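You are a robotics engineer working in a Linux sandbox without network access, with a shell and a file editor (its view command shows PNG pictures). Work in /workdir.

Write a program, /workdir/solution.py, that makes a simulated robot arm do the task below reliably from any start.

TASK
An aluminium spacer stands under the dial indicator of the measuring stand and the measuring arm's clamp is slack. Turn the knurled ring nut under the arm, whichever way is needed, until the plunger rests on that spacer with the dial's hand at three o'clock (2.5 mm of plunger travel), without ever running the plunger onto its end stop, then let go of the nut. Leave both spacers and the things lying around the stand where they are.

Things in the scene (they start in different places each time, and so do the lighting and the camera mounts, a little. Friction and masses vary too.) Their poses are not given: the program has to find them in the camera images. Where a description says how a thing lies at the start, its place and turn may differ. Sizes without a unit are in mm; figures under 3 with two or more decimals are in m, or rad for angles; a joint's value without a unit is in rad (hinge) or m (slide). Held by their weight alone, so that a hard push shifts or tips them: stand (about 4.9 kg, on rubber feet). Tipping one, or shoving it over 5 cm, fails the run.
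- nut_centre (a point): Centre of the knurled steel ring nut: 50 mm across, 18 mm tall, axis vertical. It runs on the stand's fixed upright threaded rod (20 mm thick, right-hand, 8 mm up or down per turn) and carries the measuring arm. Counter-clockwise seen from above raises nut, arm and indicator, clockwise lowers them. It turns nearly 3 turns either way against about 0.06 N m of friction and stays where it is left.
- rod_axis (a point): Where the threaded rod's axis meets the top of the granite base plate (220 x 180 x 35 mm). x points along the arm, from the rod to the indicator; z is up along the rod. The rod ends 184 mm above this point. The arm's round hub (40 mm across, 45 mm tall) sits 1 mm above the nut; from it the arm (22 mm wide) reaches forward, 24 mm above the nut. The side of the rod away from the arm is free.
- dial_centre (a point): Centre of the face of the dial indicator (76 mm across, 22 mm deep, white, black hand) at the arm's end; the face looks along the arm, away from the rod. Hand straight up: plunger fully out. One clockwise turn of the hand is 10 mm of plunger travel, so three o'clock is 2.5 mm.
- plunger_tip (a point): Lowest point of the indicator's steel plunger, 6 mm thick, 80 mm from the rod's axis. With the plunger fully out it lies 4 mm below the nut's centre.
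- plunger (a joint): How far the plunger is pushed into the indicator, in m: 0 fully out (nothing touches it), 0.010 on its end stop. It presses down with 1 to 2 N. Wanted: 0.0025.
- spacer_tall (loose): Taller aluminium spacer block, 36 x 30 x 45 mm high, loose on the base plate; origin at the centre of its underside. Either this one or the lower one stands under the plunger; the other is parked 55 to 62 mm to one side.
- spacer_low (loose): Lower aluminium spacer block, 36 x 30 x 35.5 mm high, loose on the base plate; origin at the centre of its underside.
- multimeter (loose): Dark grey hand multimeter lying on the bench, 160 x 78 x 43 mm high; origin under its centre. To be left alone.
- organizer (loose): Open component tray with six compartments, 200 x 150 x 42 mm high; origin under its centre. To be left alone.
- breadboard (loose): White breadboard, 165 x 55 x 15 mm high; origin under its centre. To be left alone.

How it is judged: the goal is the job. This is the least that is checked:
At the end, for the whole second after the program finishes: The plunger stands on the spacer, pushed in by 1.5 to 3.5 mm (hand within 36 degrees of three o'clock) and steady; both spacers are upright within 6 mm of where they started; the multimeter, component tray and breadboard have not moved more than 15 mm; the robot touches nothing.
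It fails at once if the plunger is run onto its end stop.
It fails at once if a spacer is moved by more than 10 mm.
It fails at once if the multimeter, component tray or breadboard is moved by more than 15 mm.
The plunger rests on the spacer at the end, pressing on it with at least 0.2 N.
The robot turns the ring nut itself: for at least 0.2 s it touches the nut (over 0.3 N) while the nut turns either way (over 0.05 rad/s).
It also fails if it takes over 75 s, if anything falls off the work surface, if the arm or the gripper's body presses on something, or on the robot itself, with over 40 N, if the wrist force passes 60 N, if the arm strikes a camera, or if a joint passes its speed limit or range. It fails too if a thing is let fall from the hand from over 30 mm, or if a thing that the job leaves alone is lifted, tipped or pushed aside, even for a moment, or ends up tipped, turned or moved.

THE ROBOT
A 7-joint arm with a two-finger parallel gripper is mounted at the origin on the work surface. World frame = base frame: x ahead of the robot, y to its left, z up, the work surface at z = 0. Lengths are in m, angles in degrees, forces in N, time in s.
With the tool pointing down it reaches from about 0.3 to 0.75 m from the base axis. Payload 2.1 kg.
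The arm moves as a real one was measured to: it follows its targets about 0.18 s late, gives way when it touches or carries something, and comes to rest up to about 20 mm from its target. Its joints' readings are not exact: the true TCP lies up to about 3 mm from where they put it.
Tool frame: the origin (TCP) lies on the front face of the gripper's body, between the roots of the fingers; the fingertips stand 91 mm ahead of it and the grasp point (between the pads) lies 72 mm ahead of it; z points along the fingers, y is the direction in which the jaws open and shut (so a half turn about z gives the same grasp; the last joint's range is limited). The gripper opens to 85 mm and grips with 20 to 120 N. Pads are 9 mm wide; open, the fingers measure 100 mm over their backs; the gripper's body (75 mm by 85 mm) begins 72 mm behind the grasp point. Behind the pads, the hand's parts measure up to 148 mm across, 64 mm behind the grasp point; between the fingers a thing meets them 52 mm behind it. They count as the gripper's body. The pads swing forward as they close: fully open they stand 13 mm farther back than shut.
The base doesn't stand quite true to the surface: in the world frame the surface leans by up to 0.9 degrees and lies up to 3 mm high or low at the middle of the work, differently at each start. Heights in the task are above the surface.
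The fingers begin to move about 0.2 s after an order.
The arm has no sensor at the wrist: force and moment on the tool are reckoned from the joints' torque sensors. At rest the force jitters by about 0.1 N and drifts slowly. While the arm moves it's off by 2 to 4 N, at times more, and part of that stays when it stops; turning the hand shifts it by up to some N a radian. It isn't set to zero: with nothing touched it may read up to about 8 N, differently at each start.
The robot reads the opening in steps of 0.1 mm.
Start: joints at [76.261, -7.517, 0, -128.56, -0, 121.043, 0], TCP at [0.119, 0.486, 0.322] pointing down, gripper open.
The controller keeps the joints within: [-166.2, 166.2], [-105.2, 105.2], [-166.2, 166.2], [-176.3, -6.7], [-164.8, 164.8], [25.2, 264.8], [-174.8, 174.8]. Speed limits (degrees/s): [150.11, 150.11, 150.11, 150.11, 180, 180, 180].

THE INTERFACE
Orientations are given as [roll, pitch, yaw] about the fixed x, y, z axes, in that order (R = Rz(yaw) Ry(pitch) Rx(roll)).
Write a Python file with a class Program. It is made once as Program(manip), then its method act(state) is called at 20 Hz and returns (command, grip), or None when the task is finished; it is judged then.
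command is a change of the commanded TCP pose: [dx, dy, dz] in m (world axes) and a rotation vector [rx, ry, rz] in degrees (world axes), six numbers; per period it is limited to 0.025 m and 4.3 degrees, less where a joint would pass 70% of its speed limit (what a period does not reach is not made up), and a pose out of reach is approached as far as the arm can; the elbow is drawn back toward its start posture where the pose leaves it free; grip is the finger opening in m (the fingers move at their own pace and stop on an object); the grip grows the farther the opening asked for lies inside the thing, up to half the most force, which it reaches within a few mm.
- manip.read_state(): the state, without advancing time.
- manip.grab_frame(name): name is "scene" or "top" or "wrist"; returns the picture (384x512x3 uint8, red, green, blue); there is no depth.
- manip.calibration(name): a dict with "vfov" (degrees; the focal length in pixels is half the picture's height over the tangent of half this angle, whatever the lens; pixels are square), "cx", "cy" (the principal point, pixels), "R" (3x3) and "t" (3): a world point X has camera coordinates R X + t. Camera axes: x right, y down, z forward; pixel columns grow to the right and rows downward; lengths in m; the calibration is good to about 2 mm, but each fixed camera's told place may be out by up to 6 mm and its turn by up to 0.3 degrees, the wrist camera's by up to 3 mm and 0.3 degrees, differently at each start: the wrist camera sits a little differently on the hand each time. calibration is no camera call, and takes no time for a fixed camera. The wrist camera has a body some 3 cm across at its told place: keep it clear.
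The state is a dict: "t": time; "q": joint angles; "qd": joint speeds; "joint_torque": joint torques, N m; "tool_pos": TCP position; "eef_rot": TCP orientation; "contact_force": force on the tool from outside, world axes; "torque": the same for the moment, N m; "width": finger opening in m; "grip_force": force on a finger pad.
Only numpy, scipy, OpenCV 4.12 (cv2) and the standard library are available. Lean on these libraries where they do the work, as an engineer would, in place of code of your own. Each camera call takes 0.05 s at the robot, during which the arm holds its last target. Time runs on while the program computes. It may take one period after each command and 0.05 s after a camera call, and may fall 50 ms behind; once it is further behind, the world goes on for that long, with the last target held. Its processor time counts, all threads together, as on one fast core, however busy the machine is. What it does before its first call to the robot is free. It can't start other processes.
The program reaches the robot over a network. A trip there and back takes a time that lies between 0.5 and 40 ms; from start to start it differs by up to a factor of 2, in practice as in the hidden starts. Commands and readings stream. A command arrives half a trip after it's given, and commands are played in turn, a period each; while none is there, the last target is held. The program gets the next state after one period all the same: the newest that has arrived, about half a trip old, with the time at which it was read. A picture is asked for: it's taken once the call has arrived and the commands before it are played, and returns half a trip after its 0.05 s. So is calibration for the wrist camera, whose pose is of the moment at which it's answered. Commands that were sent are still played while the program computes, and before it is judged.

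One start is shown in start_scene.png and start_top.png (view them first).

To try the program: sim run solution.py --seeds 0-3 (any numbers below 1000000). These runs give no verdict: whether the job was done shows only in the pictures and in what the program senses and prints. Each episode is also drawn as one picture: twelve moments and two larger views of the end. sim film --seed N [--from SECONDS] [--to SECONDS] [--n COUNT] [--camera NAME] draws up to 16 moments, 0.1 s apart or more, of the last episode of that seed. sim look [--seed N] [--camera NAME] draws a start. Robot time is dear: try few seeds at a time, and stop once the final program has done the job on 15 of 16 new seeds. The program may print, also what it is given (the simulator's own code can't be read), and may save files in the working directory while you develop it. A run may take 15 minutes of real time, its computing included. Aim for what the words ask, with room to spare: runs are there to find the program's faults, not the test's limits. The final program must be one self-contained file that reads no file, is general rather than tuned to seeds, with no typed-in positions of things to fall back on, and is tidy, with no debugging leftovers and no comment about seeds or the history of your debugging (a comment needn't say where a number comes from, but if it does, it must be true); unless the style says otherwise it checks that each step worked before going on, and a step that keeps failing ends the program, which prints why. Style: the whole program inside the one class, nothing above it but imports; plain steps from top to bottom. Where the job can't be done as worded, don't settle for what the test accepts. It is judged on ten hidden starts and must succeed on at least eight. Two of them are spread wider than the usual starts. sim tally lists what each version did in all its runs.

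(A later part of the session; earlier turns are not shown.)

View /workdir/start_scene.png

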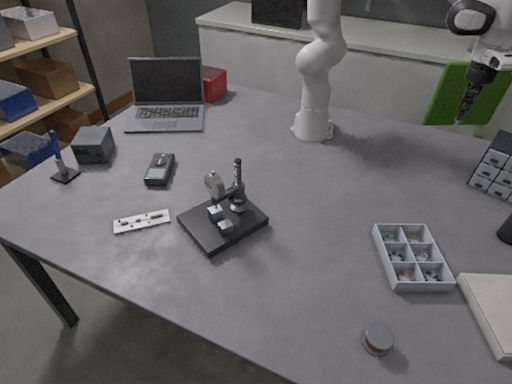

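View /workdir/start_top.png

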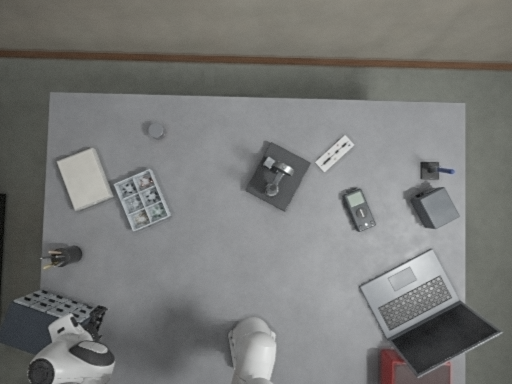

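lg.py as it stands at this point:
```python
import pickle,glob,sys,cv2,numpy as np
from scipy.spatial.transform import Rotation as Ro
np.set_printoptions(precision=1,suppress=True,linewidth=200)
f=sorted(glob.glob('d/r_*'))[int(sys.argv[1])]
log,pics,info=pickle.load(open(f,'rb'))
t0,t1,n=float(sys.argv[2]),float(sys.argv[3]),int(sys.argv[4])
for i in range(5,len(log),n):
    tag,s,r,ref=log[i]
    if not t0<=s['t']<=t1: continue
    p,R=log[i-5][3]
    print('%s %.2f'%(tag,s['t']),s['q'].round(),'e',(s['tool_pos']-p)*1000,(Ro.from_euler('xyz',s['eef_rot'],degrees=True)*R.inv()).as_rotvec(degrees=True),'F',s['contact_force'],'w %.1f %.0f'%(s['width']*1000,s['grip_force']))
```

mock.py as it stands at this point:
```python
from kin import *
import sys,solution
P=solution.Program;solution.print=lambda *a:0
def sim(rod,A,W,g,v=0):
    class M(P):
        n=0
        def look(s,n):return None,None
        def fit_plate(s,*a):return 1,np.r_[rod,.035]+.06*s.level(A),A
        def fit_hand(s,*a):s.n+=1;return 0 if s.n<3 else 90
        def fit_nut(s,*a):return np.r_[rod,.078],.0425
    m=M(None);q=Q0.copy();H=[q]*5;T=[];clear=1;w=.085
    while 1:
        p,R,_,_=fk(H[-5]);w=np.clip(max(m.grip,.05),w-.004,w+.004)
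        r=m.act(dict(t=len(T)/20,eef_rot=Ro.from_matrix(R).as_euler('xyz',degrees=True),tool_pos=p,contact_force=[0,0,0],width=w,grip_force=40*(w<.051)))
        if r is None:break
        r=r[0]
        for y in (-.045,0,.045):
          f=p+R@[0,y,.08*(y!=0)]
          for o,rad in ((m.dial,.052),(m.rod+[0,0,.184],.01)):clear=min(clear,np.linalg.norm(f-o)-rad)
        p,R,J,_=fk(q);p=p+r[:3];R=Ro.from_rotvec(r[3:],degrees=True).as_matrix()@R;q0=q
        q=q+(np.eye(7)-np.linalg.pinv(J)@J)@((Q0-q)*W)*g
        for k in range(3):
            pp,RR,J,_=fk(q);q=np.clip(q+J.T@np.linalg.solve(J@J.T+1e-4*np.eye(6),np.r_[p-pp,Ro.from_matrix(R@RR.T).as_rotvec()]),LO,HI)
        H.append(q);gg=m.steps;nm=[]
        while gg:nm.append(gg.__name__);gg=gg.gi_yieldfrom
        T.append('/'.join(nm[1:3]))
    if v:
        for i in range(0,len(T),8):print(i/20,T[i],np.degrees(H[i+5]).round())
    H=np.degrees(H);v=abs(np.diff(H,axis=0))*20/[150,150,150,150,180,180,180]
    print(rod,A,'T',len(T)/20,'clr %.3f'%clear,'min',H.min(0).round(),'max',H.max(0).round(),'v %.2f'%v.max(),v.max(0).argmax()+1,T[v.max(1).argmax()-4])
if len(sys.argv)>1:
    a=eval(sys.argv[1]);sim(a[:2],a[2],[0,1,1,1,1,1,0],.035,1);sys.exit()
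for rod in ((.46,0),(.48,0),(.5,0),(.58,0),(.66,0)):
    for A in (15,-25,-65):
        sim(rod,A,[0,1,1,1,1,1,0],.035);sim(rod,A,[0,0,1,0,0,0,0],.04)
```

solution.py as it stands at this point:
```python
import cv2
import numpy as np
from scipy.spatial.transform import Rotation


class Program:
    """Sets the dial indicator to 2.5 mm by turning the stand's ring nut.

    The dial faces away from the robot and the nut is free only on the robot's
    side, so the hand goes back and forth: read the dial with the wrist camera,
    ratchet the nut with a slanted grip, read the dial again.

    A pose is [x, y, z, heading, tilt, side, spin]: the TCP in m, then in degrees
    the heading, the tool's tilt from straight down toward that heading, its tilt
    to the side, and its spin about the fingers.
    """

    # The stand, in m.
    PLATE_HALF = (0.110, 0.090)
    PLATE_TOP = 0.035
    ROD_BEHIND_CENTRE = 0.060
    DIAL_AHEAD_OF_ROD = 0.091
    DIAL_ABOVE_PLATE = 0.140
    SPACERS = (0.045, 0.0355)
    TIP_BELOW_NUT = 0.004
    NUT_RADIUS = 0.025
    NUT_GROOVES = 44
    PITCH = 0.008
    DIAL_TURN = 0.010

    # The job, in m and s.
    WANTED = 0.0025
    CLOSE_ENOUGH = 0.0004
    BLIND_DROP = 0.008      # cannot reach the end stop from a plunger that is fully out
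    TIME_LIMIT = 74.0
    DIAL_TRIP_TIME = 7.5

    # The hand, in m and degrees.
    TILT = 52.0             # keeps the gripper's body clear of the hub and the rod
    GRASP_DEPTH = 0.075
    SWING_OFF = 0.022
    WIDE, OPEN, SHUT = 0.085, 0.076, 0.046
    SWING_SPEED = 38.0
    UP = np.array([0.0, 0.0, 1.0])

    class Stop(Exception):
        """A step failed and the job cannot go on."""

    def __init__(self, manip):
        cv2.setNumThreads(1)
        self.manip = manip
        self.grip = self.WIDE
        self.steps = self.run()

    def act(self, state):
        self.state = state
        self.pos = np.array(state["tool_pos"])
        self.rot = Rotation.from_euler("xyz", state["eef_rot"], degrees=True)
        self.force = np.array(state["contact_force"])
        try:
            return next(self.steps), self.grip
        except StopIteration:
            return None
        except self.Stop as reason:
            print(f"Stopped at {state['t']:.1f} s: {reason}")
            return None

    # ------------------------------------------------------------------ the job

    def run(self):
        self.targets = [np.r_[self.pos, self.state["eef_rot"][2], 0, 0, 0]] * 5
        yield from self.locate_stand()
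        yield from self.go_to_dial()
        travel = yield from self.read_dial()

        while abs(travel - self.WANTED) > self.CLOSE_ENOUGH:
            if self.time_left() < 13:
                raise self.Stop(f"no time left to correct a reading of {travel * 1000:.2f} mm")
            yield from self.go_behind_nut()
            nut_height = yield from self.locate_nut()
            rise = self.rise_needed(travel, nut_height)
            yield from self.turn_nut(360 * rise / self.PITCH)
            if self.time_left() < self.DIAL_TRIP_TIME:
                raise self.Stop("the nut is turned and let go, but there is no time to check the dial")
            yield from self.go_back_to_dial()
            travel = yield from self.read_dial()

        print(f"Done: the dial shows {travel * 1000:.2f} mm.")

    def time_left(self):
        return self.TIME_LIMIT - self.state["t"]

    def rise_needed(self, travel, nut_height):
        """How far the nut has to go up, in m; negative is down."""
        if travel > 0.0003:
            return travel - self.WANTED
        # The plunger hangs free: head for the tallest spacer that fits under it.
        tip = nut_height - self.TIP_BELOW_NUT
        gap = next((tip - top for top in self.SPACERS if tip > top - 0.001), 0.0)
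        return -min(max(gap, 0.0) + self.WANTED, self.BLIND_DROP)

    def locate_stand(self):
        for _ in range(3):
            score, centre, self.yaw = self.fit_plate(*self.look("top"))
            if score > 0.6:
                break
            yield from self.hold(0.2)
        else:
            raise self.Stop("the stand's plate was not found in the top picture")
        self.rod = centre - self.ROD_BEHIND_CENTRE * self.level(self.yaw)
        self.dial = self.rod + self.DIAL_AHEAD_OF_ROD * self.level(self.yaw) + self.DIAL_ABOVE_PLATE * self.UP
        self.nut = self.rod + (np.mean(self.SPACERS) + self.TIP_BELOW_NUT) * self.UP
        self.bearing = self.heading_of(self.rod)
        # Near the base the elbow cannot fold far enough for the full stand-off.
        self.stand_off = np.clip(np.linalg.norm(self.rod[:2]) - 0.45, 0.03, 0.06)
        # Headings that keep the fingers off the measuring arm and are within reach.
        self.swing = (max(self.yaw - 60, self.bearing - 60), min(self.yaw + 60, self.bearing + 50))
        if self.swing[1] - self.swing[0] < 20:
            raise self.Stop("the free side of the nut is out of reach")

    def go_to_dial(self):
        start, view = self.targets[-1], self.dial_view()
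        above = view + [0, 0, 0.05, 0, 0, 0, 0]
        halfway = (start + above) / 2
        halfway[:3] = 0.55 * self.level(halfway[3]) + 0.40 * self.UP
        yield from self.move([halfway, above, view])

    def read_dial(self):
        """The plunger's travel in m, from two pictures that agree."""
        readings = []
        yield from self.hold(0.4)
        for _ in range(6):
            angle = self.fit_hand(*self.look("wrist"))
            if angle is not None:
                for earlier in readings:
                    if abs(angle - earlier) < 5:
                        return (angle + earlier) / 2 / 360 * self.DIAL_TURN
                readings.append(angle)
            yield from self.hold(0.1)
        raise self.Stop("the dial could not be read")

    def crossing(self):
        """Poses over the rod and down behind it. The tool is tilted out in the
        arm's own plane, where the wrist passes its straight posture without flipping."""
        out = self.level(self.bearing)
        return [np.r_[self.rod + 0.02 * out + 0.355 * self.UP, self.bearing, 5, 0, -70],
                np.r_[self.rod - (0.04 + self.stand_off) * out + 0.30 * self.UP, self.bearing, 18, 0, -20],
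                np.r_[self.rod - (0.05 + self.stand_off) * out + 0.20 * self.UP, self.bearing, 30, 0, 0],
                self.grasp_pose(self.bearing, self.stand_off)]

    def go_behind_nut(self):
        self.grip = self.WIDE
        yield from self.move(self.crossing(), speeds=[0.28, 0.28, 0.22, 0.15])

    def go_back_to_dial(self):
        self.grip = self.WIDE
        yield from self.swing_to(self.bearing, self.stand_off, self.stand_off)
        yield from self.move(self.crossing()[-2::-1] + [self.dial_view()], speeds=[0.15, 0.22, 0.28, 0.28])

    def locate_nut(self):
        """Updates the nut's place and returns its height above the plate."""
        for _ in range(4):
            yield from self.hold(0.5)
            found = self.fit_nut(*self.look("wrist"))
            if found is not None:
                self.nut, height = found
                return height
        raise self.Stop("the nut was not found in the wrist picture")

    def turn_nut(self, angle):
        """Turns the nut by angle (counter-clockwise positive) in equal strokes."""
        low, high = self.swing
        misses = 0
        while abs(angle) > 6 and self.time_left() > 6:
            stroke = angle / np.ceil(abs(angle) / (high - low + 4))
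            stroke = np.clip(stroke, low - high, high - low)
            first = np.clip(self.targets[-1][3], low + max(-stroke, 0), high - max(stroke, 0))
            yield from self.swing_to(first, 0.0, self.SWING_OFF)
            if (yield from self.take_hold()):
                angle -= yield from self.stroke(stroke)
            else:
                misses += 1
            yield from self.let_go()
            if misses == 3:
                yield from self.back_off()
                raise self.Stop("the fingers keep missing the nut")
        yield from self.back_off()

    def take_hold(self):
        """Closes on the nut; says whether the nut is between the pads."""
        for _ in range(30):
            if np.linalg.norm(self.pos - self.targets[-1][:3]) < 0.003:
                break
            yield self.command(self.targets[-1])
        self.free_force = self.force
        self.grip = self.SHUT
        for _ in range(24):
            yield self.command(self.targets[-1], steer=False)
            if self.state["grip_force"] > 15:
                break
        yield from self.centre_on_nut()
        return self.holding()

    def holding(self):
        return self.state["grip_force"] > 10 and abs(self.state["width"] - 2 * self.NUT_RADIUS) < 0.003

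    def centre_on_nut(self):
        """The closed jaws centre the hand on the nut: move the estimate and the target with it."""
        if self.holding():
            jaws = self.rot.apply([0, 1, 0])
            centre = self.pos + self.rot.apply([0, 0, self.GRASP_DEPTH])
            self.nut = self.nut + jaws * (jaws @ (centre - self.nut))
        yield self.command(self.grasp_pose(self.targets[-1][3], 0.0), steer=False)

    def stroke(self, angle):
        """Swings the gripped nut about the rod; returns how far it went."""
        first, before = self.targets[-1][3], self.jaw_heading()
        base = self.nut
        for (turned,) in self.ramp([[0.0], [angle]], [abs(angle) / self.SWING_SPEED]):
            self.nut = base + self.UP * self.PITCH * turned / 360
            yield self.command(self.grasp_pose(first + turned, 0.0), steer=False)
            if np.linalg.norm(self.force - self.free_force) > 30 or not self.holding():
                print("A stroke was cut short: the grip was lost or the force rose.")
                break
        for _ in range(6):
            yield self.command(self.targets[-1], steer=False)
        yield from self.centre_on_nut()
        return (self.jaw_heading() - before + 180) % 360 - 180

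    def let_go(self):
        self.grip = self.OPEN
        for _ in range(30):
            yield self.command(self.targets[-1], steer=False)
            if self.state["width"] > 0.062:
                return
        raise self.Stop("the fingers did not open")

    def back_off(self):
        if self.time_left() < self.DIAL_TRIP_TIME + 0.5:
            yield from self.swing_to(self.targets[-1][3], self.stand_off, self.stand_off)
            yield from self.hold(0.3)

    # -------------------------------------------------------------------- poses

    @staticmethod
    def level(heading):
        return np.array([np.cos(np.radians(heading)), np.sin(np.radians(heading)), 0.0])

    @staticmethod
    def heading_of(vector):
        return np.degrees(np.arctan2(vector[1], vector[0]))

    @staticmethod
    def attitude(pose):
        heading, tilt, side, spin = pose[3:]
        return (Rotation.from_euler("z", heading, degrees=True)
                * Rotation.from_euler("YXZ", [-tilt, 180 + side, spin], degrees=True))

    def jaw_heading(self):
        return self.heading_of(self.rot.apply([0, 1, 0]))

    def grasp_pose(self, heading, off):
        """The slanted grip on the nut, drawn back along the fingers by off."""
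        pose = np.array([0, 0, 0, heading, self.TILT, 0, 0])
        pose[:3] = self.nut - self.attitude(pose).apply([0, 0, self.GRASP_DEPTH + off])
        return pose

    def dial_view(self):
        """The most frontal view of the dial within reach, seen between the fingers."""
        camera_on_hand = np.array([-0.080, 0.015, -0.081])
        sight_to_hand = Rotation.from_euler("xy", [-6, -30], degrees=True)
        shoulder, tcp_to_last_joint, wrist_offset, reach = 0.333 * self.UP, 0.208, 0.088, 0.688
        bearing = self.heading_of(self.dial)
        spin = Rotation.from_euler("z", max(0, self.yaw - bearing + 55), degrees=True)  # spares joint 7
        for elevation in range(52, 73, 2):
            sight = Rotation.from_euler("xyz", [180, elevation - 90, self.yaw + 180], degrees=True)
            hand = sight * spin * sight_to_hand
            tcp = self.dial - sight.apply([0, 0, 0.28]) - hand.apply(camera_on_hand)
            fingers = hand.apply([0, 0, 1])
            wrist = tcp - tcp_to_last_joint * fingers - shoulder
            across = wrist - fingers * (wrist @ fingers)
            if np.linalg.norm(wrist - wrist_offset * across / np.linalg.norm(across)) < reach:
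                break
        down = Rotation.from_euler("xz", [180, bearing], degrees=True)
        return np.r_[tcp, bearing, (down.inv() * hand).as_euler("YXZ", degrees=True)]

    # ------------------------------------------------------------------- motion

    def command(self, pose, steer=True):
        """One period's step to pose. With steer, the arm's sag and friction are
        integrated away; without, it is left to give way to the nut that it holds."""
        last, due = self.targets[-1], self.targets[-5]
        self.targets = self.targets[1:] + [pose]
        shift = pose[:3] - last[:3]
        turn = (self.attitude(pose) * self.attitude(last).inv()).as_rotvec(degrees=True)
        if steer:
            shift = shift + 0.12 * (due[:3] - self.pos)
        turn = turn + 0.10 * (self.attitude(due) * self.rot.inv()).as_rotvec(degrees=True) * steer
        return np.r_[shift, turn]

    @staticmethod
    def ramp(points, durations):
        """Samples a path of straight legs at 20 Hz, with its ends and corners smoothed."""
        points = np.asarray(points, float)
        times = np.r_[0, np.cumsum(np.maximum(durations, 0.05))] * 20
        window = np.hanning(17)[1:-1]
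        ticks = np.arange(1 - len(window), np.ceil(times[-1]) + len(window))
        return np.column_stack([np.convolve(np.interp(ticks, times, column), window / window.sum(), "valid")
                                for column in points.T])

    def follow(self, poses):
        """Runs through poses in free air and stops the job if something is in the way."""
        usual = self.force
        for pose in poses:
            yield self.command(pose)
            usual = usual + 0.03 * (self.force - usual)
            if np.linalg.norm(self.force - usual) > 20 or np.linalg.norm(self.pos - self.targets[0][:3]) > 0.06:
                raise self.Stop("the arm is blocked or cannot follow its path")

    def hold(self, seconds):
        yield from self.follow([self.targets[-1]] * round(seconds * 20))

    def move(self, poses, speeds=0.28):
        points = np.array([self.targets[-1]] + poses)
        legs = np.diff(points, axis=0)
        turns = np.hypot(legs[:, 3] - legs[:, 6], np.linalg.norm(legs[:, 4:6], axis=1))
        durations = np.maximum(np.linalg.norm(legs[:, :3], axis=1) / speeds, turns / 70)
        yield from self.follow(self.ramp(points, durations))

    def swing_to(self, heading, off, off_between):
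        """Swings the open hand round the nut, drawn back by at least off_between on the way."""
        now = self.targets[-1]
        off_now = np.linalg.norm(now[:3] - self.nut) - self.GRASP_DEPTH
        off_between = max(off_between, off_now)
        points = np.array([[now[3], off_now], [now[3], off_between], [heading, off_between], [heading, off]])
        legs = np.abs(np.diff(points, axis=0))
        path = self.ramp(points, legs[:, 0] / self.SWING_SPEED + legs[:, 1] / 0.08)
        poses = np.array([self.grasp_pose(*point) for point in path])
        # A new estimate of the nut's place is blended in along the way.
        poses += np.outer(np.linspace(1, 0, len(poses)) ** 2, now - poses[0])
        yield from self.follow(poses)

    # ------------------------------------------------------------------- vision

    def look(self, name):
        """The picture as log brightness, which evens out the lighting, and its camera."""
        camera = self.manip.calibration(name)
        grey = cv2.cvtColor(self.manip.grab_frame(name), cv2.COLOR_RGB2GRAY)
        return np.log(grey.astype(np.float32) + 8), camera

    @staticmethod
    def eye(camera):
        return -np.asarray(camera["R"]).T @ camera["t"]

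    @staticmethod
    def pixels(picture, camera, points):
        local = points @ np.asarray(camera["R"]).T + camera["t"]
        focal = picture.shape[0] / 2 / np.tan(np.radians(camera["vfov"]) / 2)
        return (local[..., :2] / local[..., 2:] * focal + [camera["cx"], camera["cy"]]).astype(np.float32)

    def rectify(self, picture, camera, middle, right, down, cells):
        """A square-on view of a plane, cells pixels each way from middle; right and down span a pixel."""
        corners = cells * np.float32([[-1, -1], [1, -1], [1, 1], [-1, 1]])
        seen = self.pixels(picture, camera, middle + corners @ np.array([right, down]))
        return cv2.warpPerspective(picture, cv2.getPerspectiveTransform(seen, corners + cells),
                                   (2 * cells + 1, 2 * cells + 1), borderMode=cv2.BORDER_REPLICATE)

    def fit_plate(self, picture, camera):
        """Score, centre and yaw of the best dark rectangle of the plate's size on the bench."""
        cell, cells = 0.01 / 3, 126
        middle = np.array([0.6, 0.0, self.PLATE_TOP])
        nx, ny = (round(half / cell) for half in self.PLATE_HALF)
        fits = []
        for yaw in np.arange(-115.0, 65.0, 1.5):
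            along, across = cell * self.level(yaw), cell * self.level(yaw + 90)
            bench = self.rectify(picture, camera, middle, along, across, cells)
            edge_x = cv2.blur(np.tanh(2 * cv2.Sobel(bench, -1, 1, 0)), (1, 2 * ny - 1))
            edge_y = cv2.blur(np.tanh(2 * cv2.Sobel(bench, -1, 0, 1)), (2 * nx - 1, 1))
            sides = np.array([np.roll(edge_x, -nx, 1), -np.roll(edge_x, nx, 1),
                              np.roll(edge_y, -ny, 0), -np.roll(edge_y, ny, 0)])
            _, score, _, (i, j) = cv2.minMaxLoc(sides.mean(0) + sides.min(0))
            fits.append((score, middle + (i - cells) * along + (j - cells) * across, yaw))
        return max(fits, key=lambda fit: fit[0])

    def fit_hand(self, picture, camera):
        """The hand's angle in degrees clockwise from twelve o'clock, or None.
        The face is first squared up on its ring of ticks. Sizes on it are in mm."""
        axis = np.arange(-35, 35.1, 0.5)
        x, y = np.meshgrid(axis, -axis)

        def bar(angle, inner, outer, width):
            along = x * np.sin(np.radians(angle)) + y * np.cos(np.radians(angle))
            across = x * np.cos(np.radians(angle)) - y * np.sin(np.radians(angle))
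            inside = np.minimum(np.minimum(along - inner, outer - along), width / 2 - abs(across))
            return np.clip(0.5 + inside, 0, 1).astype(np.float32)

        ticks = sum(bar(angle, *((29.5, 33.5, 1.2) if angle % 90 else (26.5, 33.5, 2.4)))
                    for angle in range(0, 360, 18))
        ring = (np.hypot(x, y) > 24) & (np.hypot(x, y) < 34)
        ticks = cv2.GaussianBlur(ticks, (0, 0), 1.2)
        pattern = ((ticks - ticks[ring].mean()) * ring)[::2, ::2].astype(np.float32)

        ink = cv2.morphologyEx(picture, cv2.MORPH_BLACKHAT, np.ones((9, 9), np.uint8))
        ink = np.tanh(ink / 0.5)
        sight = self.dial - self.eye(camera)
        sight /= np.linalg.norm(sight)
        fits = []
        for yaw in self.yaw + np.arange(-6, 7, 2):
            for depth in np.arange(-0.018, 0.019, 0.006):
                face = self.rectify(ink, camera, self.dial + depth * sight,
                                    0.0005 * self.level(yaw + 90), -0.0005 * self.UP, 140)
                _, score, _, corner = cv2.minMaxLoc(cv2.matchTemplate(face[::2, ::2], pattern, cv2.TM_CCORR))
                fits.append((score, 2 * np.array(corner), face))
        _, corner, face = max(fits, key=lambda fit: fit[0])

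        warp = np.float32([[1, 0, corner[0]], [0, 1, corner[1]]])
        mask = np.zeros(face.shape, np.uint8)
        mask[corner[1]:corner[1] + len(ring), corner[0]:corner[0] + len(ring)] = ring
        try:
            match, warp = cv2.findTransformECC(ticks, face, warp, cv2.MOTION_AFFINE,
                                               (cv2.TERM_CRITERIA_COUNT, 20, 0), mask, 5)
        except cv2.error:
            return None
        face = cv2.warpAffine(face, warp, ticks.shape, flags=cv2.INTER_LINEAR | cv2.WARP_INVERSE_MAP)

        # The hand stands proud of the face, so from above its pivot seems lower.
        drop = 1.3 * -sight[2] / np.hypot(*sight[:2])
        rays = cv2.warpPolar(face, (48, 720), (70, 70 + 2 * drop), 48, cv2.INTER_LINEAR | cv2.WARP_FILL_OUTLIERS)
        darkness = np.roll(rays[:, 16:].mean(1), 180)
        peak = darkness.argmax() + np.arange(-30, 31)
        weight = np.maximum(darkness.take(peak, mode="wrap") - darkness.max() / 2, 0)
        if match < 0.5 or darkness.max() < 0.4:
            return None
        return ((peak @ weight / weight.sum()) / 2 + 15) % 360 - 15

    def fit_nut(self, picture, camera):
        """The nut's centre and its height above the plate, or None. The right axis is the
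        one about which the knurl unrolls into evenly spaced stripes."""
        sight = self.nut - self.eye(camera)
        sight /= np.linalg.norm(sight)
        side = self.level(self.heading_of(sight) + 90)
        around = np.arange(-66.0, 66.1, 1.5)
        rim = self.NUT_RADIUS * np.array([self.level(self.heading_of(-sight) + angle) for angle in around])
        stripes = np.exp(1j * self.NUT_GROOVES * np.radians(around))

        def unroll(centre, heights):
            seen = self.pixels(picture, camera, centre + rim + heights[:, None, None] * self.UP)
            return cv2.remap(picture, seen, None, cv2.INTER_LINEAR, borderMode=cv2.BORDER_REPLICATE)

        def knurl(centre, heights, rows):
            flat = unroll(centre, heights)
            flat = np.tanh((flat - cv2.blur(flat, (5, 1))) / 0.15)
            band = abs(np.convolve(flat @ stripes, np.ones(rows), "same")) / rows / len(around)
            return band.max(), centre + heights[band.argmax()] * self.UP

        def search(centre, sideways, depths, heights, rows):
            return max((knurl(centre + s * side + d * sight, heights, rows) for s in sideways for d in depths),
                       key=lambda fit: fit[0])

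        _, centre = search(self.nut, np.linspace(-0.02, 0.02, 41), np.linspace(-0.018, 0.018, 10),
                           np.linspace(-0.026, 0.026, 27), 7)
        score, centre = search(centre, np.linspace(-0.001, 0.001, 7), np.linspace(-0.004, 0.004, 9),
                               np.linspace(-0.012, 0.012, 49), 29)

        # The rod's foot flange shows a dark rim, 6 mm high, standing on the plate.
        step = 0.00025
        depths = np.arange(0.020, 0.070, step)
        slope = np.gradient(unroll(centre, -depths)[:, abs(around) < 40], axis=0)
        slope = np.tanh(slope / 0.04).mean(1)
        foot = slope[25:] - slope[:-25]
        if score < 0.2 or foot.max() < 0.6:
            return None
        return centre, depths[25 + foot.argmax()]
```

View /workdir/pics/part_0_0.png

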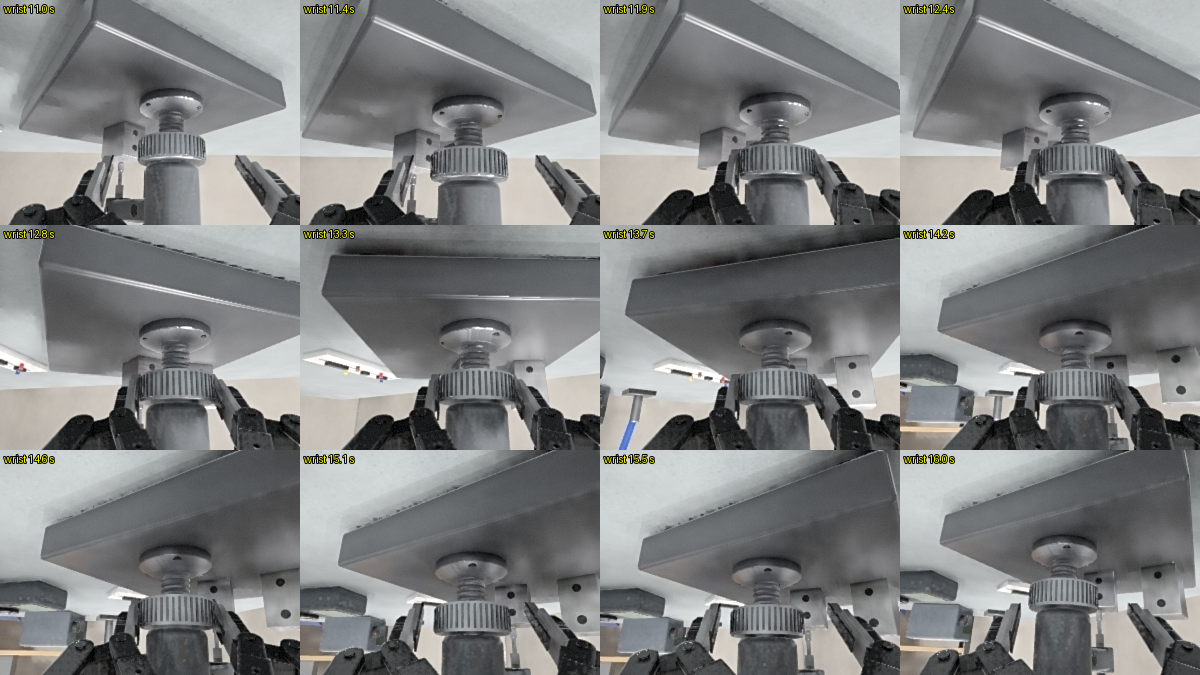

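```bash
cd /workdir; python3 - <<'E'
s=open('solution.py').read()
def rep(a,b):
    global s
    assert a in s,a
    s=s.replace(a,b)
rep("GRASP_DEPTH = 0.075","GRASP_DEPTH = 0.077")
rep("NUT_RADIUS) < 0.003","NUT_RADIUS) < 0.005")
rep("""DIAL_TRIP_TIME:
                raise""","""DIAL_TRIP_TIME:
                yield from self.back_off()
                raise""")
rep("self.time_left() > 6:","self.time_left() > 9.5:")
rep("if self.time_left() < 13:","if self.time_left() < 14.5:")
rep("""            first = np.clip(self.targets[-1][3], low + max(-stroke, 0), high - max(stroke, 0))
            yield from self.swing_to(first, 0.0""","""            yield from self.swing_to((low + high - stroke) / 2, 0.0""")
rep("""                raise self.Stop("the fingers keep missing the nut")
        yield from self.back_off()
""","""                raise self.Stop("the fingers keep missing the nut")
""")
rep("""        if self.time_left() < self.DIAL_TRIP_TIME + 0.5:
            yield from self.swing_to(self.targets[-1][3], self.stand_off, self.stand_off)
            yield from self.hold(0.3)
""","""        yield from self.swing_to(self.targets[-1][3], self.stand_off, self.stand_off)
        yield from self.hold(0.3)
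""")
rep("""        for _ in range(30):
            if np.linalg.norm(self.pos - self.targets[-1][:3]) < 0.003:
                break
""","""        yield from self.hold(0.3)
        for _ in range(30):
            error = self.rot.inv().apply(self.pos - self.targets[-1][:3])
            if np.all(abs(error) < [0.003, 0.004, 0.006]):
                break
""")
a=s.index("    def command");b=s.index("    @staticmethod\n    def ramp")
s=s[:a]+'''    def command(self, pose, on_nut=False):
        """One period's step to pose. In free air the arm's sag and friction are
        integrated away; on the nut the hand gives way to the force instead."""
        last, due = self.targets[-1], self.targets[-5]
        self.targets = self.targets[1:] + [pose]
        shift = pose[:3] - last[:3]
        turn = (self.attitude(pose) * self.attitude(last).inv()).as_rotvec(degrees=True)
        if on_nut:
            shift += 0.00008 * (self.force - self.free_force)
        else:
            shift += 0.12 * (due[:3] - self.pos)
            turn += 0.10 * (self.attitude(due) * self.rot.inv()).as_rotvec(degrees=True)
        return np.r_[shift, turn]

'''+s[b:]
rep("steer=False","on_nut=True")
open('solution.py','w').write(s)
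E
cat solution.py wrap.txt > dbg.py; sim run dbg.py --seeds 1-4
```

```text
seed 1: ran (8.82 s, 0.67 s of it while the program computed)
  peaks (forces smoothed over 0.04 s; joint_speed as a share of its limit): {'wrist_N': 8.91, 'joint_speed': 0.65}
  printed:
    r 0.513 beta 13 rel -4
    3.9 hand -1.3
    4.3 hand -1.6
    Stopped at 7.5 s: the arm is blocked or cannot follow its path
seed 2: ran (62.71 s, 1.52 s of it while the program computed)
  peaks (forces smoothed over 0.04 s; joint_speed as a share of its limit): {'wrist_N': 13.12, 'joint_speed': 0.66}
  printed:
    r 0.622 beta 6 rel -28
    4.4 hand -1.2
    4.9 hand -1.4
    9.0 travel -0.04 h 43.25 rise -6.25 [-2.8  4.6 43.3]
    16.3 stroke -92 did -91.4 F 12 w 47.1 [-1.2 -0.4  0.9] [-1.8  3.1 41.3]
    25.2 stroke -92 did -91.9 F 12 w 47.1 [-0.6 -1.3 -0.2] [-1.6  3.  39.2]
    32.0 stroke -49 did -49.0 F 10 w 47.2 [ 3.8  0.4 -1.5] [-1.5  2.4 38.1]
    38.1 stroke -49 did -49.4 F 11 w 47.4 [ 3.6 -0.1 -3. ] [-1.5  2.4 37. ]
    44.8 hand 74.8
    45.2 hand 75.1
    49.3 travel 2.08 h 37.00 rise -0.42 [-1.9  4.7 37. ]
    54.4 stroke -19 did -17.7 F 11 w 47.1 [2.6 0.1 1.6] [-1.9  1.9 36.6]
    60.6 hand 87.7
    61.0 hand 87.6
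    Done: the dial shows 2.44 mm.
seed 3: ran (54.57 s, 1.54 s of it while the program computed)
  peaks (forces smoothed over 0.04 s; joint_speed as a share of its limit): {'wrist_N': 13.61, 'joint_speed': 0.6}
  printed:
    r 0.595 beta 7 rel -33
    4.5 hand -1.3
    4.9 hand -1.2
    9.0 travel -0.03 h 42.00 rise -5.00 [ 0.6  6.9 39.2]
    15.2 stroke -75 did -75.5 F 11 w 47.1 [5.1 2.6 0.7] [ 3.5  6.5 37.5]
    22.8 stroke -75 did -75.2 F 13 w 47.2 [ 4.9  1.5 -0.8] [ 4.1  6.  35.9]
    30.3 stroke -74 did -74.8 F 12 w 47.2 [ 4.9  1.3 -0.9] [ 4.1  5.9 34.2]
    37.4 hand 73.1
    37.8 hand 73.1
    41.9 travel 2.03 h 37.00 rise -0.47 [ 0.1  6.6 34.4]
    46.2 stroke -21 did -20.5 F 8 w 47.2 [ 4.3  0.4 -3.2] [ 0.5  6.  33.9]
    52.5 hand 88.0
    52.9 hand 88.0
    Done: the dial shows 2.45 mm.
seed 4: ran (57.72 s, 1.48 s of it while the program computed)
  peaks (forces smoothed over 0.04 s; joint_speed as a share of its limit): {'wrist_N': 12.75, 'joint_speed': 0.63}
  printed:
    r 0.635 beta -3 rel -29
    4.8 hand -1.1
    5.2 hand -1.0
    9.3 travel -0.03 h 42.75 rise -5.75 [ 7.6  3.5 41.9]
    16.0 stroke -86 did -87.8 F 14 w 47.1 [4.6 2.2 1.8] [ 9.3  2.7 40. ]
    24.6 stroke -85 did -86.1 F 14 w 47.1 [-0.5 -0.8  1. ] [ 9.3  2.6 38.1]
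    33.1 stroke -85 did -85.4 F 14 w 47.1 [-0.2 -0.8  0.9] [ 9.2  2.6 36.2]
    40.2 hand 107.9
    40.6 hand 108.5
    44.7 travel 3.01 h 36.75 rise 0.51 [ 8.3  3.6 36. ]
    50.0 stroke 23 did 22.1 F 9 w 47.1 [ 0.2 -0.1  0.9] [ 7.2  1.1 36.5]
    55.7 hand 88.3
    56.1 hand 88.7
    Done: the dial shows 2.46 mm.
seed 1 drawn, picture: /workdir/pics/film_10_1.png
seed 2 drawn, picture: /workdir/pics/film_10_2.png
seed 3 drawn, picture: /workdir/pics/film_10_3.png
seed 4 drawn, picture: /workdir/pics/film_10_4.png
4 run
```

```bash
cd /workdir; for k in -4 -3 -2 -1; do python3 -c "
import pickle,glob
l=pickle.load(open(sorted(glob.glob('d/r_*'))[$k],'rb'))[0];print($k,l[-1][1]['t'])"; done; python3 lg.py -4 5 9 2 | cut -d/ -f2-
```

View /workdir/pics/film_10_1.png

```text
-4 7.4583
-3 52.8833
-2 56.0167
-1 60.9917
move 5.06 [  27.   38.  -13.  -64.   -9.   88. -129.] e [3.2 1.2 1.6] [0.3 0.1 0.5] F [ 1.7  4.  -1.6] w 85.0 0
move 5.16 [  27.   37.  -13.  -65.   -9.   89. -129.] e [3.8 0.5 0.5] [0.4 0.1 0.9] F [ 2.2  4.6 -0.7] w 85.0 0
move 5.26 [  27.   36.  -13.  -67.   -9.   90. -127.] e [ 6.  -0.4 -0.7] [ 0.2 -0.1  0.9] F [ 2.8  5.5 -1.6] w 85.0 0
move 5.36 [  27.   34.  -13.  -71.   -9.   92. -123.] e [ 9.7 -1.  -1.7] [ 0.  -0.3  0.9] F [ 3.3  3.5 -1.9] w 85.0 0
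move 5.46 [  27.   30.  -13.  -75.   -9.   95. -118.] e [13.5 -0.9 -1.5] [-0.1 -0.4  0.9] F [ 3.3  2.7 -1.8] w 85.0 0
move 5.56 [  27.   26.  -13.  -81.   -8.   98. -112.] e [15.4  0.   0.4] [-0.3 -0.5  1.1] F [ 3.8  2.6 -1.6] w 85.0 0
move 5.66 [  28.   20.  -13.  -88.   -8.  101. -105.] e [14.5  1.1  3.5] [-0.5 -0.4  1.2] F [ 3.   2.4 -1.3] w 85.0 0
move 5.76 [ 28.  15. -13. -94.  -7. 104. -99.] e [11.   1.6  6.5] [-0.6 -0.4  1.1] F [ 3.4  0.9 -0.4] w 85.0 0
move 5.86 [  28.   10.  -13. -100.   -6.  107.  -92.] e [6.2 1.1 8.1] [-0.6 -0.3  0.9] F [ 2.1  0.1 -0.5] w 85.0 0
move 5.96 [  28.    4.  -13. -106.   -6.  110.  -85.] e [1.2 0.6 7.6] [-0.7 -0.3  0.7] F [ 1.   0.  -0.6] w 85.0 0
move 6.06 [  28.   -1.  -13. -112.   -5.  113.  -79.] e [-3.1  0.5  5.6] [-0.7 -0.2  0.6] F [ 3.2 -0.   0.2] w 85.0 0
move 6.16 [  27.   -5.  -13. -117.   -4.  116.  -72.] e [-5.8 -0.2  2.9] [-0.6 -0.2  0.4] F [ 0.6 -0.4 -0.5] w 85.0 0
move 6.26 [  27.   -9.  -12. -123.   -4.  119.  -66.] e [-6.8 -1.3  0.4] [-0.5 -0.2  0.2] F [ 0.4 -0.3  0.4] w 85.0 0
move 6.36 [  25.  -13.  -11. -128.   -4.  122.  -59.] e [-6.7 -2.  -1.6] [-0.4 -0.2  0.1] F [ 0.2 -1.6  0.1] w 85.0 0
move 6.46 [  24.  -16.  -10. -133.   -4.  125.  -52.] e [-5.9 -1.6 -3. ] [-0.3 -0.2  0. ] F [ 0.9 -2.  -0.4] w 85.0 0
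move 6.56 [  22.  -19.   -8. -137.   -4.  129.  -45.] e [-4.8 -0.4 -4. ] [-0.2 -0.1  0.1] F [ 0.7 -0.3 -0.4] w 85.0 0
move 6.66 [  21.  -22.   -7. -142.   -4.  132.  -39.] e [-3.7  1.1 -4.7] [-0.1 -0.   0.1] F [-1.  -1.6  0.4] w 85.0 0
move 6.76 [  19.  -25.   -5. -146.   -3.  135.  -32.] e [-2.5  2.3 -4.6] [-0.1 -0.   0.2] F [-1.4 -3.4  0.3] w 85.0 0
move 6.86 [  17.  -28.   -4. -151.   -3.  139.  -26.] e [-1.8  2.9 -3.4] [-0.1 -0.1  0.3] F [-1.1 -1.5 -0.2] w 85.0 0
move 6.96 [  16.  -31.   -2. -155.   -2.  143.  -21.] e [-1.8  3.  -1.6] [-0.1 -0.3  0.4] F [-2.  -2.   1.2] w 85.0 0
move 7.06 [  15.  -32.   -1. -160.   -1.  148.  -16.] e [-2.7  2.5  0.4] [-0.  -0.6  0.3] F [-2.8 -3.7 -0.1] w 85.0 0
move 7.16 [  13.  -33.    0. -164.   -0.  155.  -12.] e [-4.3  1.8  1.9] [ 0.1 -0.9  0.3] F [-4.6 -1.8 -1. ] w 85.0 0
move 7.26 [  13.  -32.    1. -168.    1.  163.   -9.] e [-7.4  0.5  4.1] [ 0.1 -1.3  0.2] F [-4.8 -2.6 -0.9] w 85.0 0
move 7.36 [  12.  -30.    2. -172.    3.  172.   -6.] e [-10.1  -0.8   6.8] [ 0.2 -1.7  0.2] F [-5.8 -2.9 -0.5] w 85.0 0
move 7.46 [  13.  -26.    2. -175.    4.  183.   -5.] e [-11.1  -3.4   9.2] [ 0.1 -2.1 -0. ] F [-6.5 -2.2 -1.9] w 85.0 0
```

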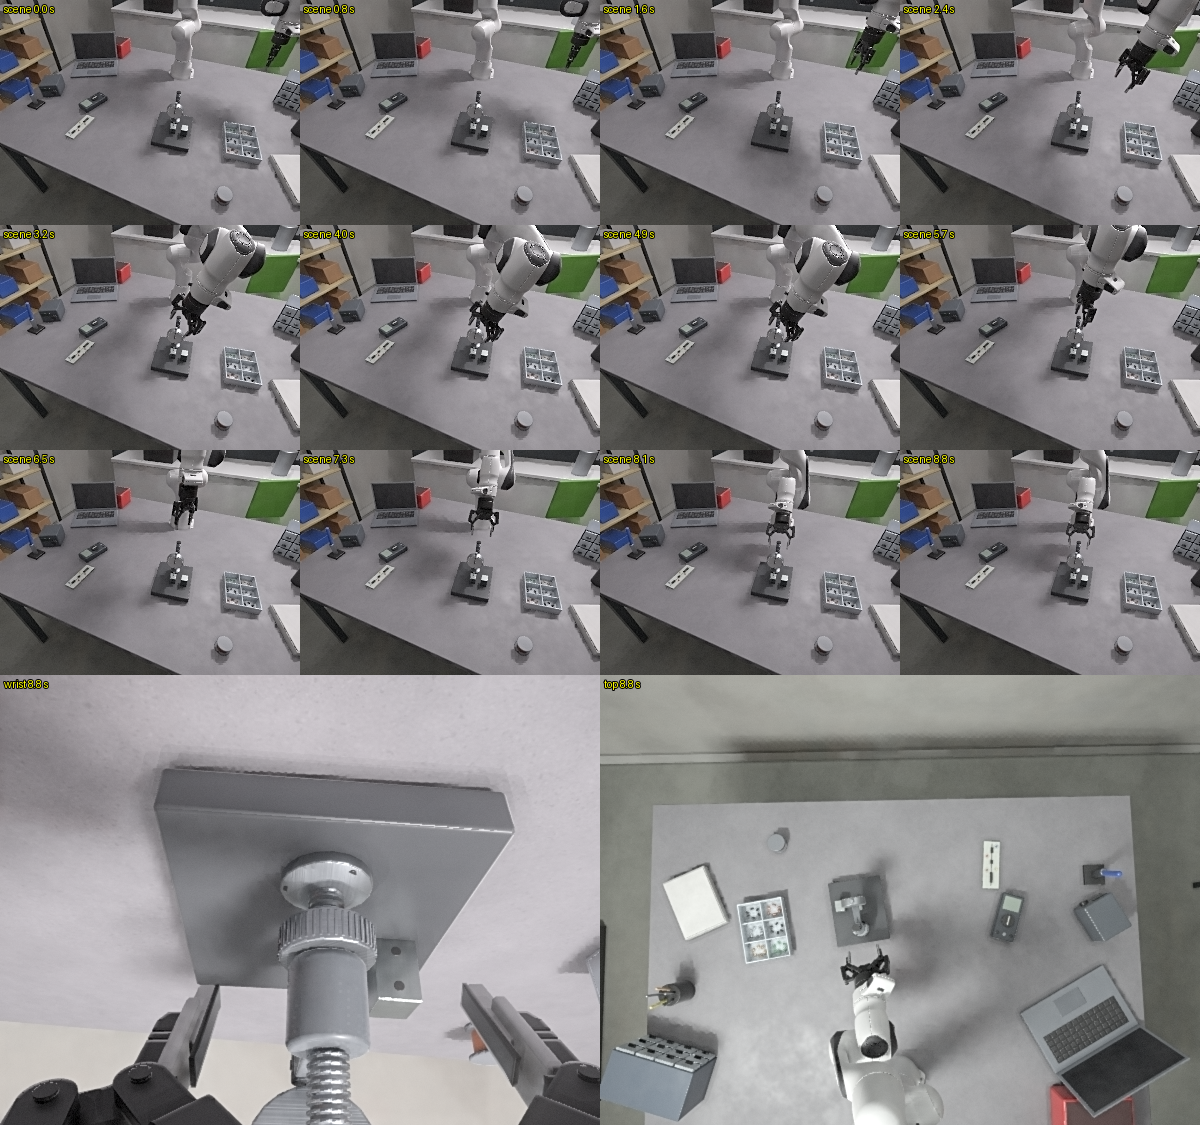

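```bash
cd /workdir; python3 - <<'E'
s=open('solution.py').read()
def rep(a,b):
    global s
    assert a in s,a
    s=s.replace(a,b)
rep("np.clip(np.linalg.norm(self.rod[:2]) - 0.45, 0.03, 0.06)","np.interp(np.linalg.norm(self.rod[:2]), [0.47, 0.57], [0.015, 0.060])")
a=s.index("        out = self.level(self.bearing)");b=s.index("    def go_behind_nut")
s=s[:a]+'''        out, off = self.level(self.bearing), self.stand_off
        return [np.r_[self.rod + 0.02 * out + 0.355 * self.UP, self.bearing, 5, 0, -70],
                np.r_[self.rod - (0.06 + 0.6 * off) * out + 0.30 * self.UP, self.bearing, 12, 0, -25],
                np.r_[self.rod - (0.06 + 0.7 * off) * out + (0.13 + off) * self.UP, self.bearing, 12 + 300 * off, 0, 0],
                self.grasp_pose(self.bearing, off)]

'''+s[b:]
rep("""            stroke = angle / np.ceil(abs(angle) / (high - low + 4))
            stroke = np.clip(stroke, low - high, high - low)
""","""            stroke = angle / max(1, np.ceil(abs(angle) / (high - low) - 0.1))
""")
rep("max(self.yaw - 60, self.bearing - 60), min(self.yaw + 60, self.bearing + 50)","max(self.yaw - 58, self.bearing - 60), min(self.yaw + 58, self.bearing + 50)")
rep("0.0, self.SWING_OFF)","0.0, min(self.SWING_OFF, self.stand_off))")
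rep("return centre, depths[25 + foot.argmax()]","return centre, depths[25 + foot.argmax()] + step")
open('solution.py','w').write(s)
m=open('mock.py').read()
m=m.replace("        p,R,J,_=fk(q);p=p+r","""        B=p+BODY@R.T;B=B-m.rod;rr=np.hypot(B[:,0],B[:,1]);c=np.minimum(np.hypot(np.maximum(rr-.01,0),np.maximum(B[:,2]-.184,0)),np.hypot(np.maximum(rr-.02,0),np.maximum(B[:,2]-.098,0))).min()
        if 'move' in (T or [''])[-1]:body=min(body,c)
        p,R,J,_=fk(q);p=p+r""").replace("clear=1;","clear=1;body=1;").replace("'clr %.3f'%clear","'clr %.3f %.3f'%(clear,body)")
m=m.replace("def sim(","BODY=np.array([[x,y,z] for x in (-.0375,0,.0375) for y in (-.04,-.02,0,.02,.04) for z in (0,-.03,-.06,-.09)]+[[x,y,.02] for x in (-.019,.019) for y in (-.03,-.015,0,.015,.03)]+[[x,y,-.12] for x in(-.05,.05) for y in (-.02,0,.02)])\ndef sim(")
m=m.replace("(.46,0),(.48,0),(.5,0),(.58,0),(.66,0)","(.46,0),(.48,0),(.5,0),(.53,0),(.57,0),(.66,0)").replace("(15,-25,-65)","(5,-60)")
open('mock.py','w').write(m)
E
export OMP_NUM_THREADS=1 OPENBLAS_NUM_THREADS=1; sed -i 's/np.degrees(H);v=/np.degrees(H);print("q4 %.1f"%H[:,3].min(),T[H[:,3].argmin()-5],end=" ");v=/' mock.py; python3 mock.py
```

```text
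q4 -175.6 go_behind_nut/move (0.46, 0) 5 T 35.6 clr 0.045 0.025 min [ -51.  -33.  -25. -176.  -76.   89. -126.] max [ 76.  32.  28. -80.  81. 252.  18.] v 1.56 3 go_back_to_dial/move
q4 -175.6 go_behind_nut/move (0.46, 0) 5 T 35.6 clr 0.045 0.025 min [ -27.  -33.  -19. -176.  -74.   89. -126.] max [ 76.  32.  17. -80.  79. 251.   9.] v 0.88 6 go_back_to_dial/move
q4 -175.6 go_behind_nut/move (0.46, 0) -60 T 42.2 clr 0.041 0.025 min [ -14.  -33.  -35. -176.   -5.  108. -140.] max [  76.   36.   18. -111.  105.  251.   20.] v 1.85 3 go_back_to_dial/move
q4 -175.6 go_behind_nut/move (0.46, 0) -60 T 42.2 clr 0.041 0.025 min [  -7.  -33.  -33. -176.   -4.  108. -140.] max [  76.   35.   10. -111.   99.  251.   12.] v 1.25 3 go_behind_nut/move
q4 -173.1 go_behind_nut/move (0.48, 0) 5 T 36.0 clr 0.047 0.028 min [ -50.  -29.  -24. -173.  -76.   87. -128.] max [ 76.  33.  26. -73.  82. 249.  16.] v 1.75 3 go_back_to_dial/move
q4 -173.1 go_behind_nut/move (0.48, 0) 5 T 36.0 clr 0.047 0.028 min [ -27.  -29.  -19. -173.  -75.   87. -127.] max [ 76.  33.  15. -73.  79. 248.   7.] v 0.85 6 go_back_to_dial/move
q4 -173.1 go_behind_nut/move (0.48, 0) -60 T 42.75 clr 0.043 0.028 min [ -14.  -29.  -34. -173.   -5.  108. -141.] max [  76.   37.   17. -107.  105.  248.   18.] v 1.98 3 go_back_to_dial/move
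q4 -173.1 go_behind_nut/move (0.48, 0) -60 T 42.75 clr 0.043 0.028 min [  -9.  -29.  -32. -173.   -3.  108. -141.] max [  76.   37.    9. -107.  100.  248.   10.] v 1.11 3 go_behind_nut/move
q4 -171.4 go_behind_nut/move (0.5, 0) 5 T 36.2 clr 0.050 0.035 min [ -50.  -27.  -22. -171.  -78.   84. -129.] max [ 76.  38.  25. -64.  83. 246.  14.] v 1.75 3 go_back_to_dial/move
q4 -171.4 go_behind_nut/move (0.5, 0) 5 T 36.2 clr 0.050 0.035 min [ -27.  -26.  -18. -171.  -76.   84. -128.] max [ 76.  38.  12. -64.  81. 245.   8.] v 0.84 6 go_back_to_dial/move
q4 -171.4 go_behind_nut/move (0.5, 0) -60 T 43.15 clr 0.043 0.035 min [ -14.  -27.  -33. -171.   -4.  107. -142.] max [  76.   39.   16. -103.  106.  245.   15.] v 1.83 3 go_back_to_dial/move
q4 -171.4 go_behind_nut/move (0.5, 0) -60 T 43.15 clr 0.043 0.035 min [ -10.  -26.  -31. -171.   -3.  107. -141.] max [  76.   38.    8. -103.  101.  245.    8.] v 0.86 3 go_behind_nut/move
q4 -168.8 go_behind_nut/move (0.53, 0) 5 T 36.3 clr 0.051 0.047 min [ -49.  -23.  -20. -169.  -81.   87. -128.] max [ 76.  39.  23. -61.  87. 241.  12.] v 1.55 3 go_back_to_dial/move
q4 -168.8 go_behind_nut/move (0.53, 0) 5 T 36.35 clr 0.051 0.047 min [ -27.  -23.  -19. -169.  -79.   86. -127.] max [ 76.  39.   9. -61.  84. 240.  13.] v 0.79 6 go_behind_nut/move
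q4 -168.8 go_behind_nut/move (0.53, 0) -60 T 43.3 clr 0.043 0.047 min [ -15.  -23.  -31. -169.   -4.  105. -142.] max [ 76.  41.  14. -96. 107. 241.  12.] v 1.45 3 go_back_to_dial/move
q4 -168.8 go_behind_nut/move (0.53, 0) -60 T 43.3 clr 0.043 0.047 min [ -12.  -23.  -29. -169.   -2.  105. -142.] max [ 76.  41.   7. -96. 103. 241.   6.] v 0.79 6 go_back_to_dial/move
q4 -165.1 go_behind_nut/move (0.57, 0) 5 T 36.75 clr 0.053 0.064 min [ -46.  -18.  -21. -165.  -85.   92. -126.] max [ 76.  40.  19. -60.  92. 236.  19.] v 1.28 3 go_back_to_dial/move
q4 -165.1 go_behind_nut/move (0.57, 0) 5 T 36.75 clr 0.053 0.064 min [ -27.  -18.  -19. -165.  -83.   91. -126.] max [ 76.  40.   4. -60.  88. 235.  20.] v 0.68 6 go_behind_nut/move
q4 -165.1 go_behind_nut/move (0.57, 0) -60 T 43.8 clr 0.043 0.064 min [ -17.  -18.  -29. -165.   -3.  102. -141.] max [ 76.  45.  10. -85. 109. 237.   8.] v 1.02 3 go_back_to_dial/move
q4 -165.1 go_behind_nut/move (0.57, 0) -60 T 43.8 clr 0.043 0.064 min [ -14.  -18.  -28. -165.   -2.  102. -141.] max [ 76.  45.   5. -85. 107. 238.   3.] v 0.68 6 go_behind_nut/move
q4 -149.3 go_behind_nut/move (0.66, 0) 5 T 36.85 clr 0.054 0.064 min [ -44.  -11.  -21. -149.  -98.   95. -125.] max [ 76.  51.  18. -42.  98. 227.  37.] v 1.41 3 go_behind_nut/move
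q4 -149.3 go_behind_nut/move (0.66, 0) 5 T 36.85 clr 0.054 0.064 min [ -36.  -11.  -20. -149.  -94.   95. -125.] max [ 76.  50.  10. -42.  98. 226.  37.] v 0.97 3 go_behind_nut/move
q4 -149.3 go_behind_nut/move (0.66, 0) -60 T 43.9 clr 0.045 0.064 min [ -17.  -12.  -27. -149.   -2.   97. -136.] max [ 76.  57.  11. -59. 113. 243.   2.] v 0.92 5 turn_nut/stroke
q4 -149.2 go_behind_nut/move (0.66, 0) -60 T 43.9 clr 0.045 0.064 min [ -17.  -12.  -26. -149.   -2.   97. -137.] max [ 76.  57.  15. -59. 113. 239.   1.] v 1.36 3 go_behind_nut/move
```

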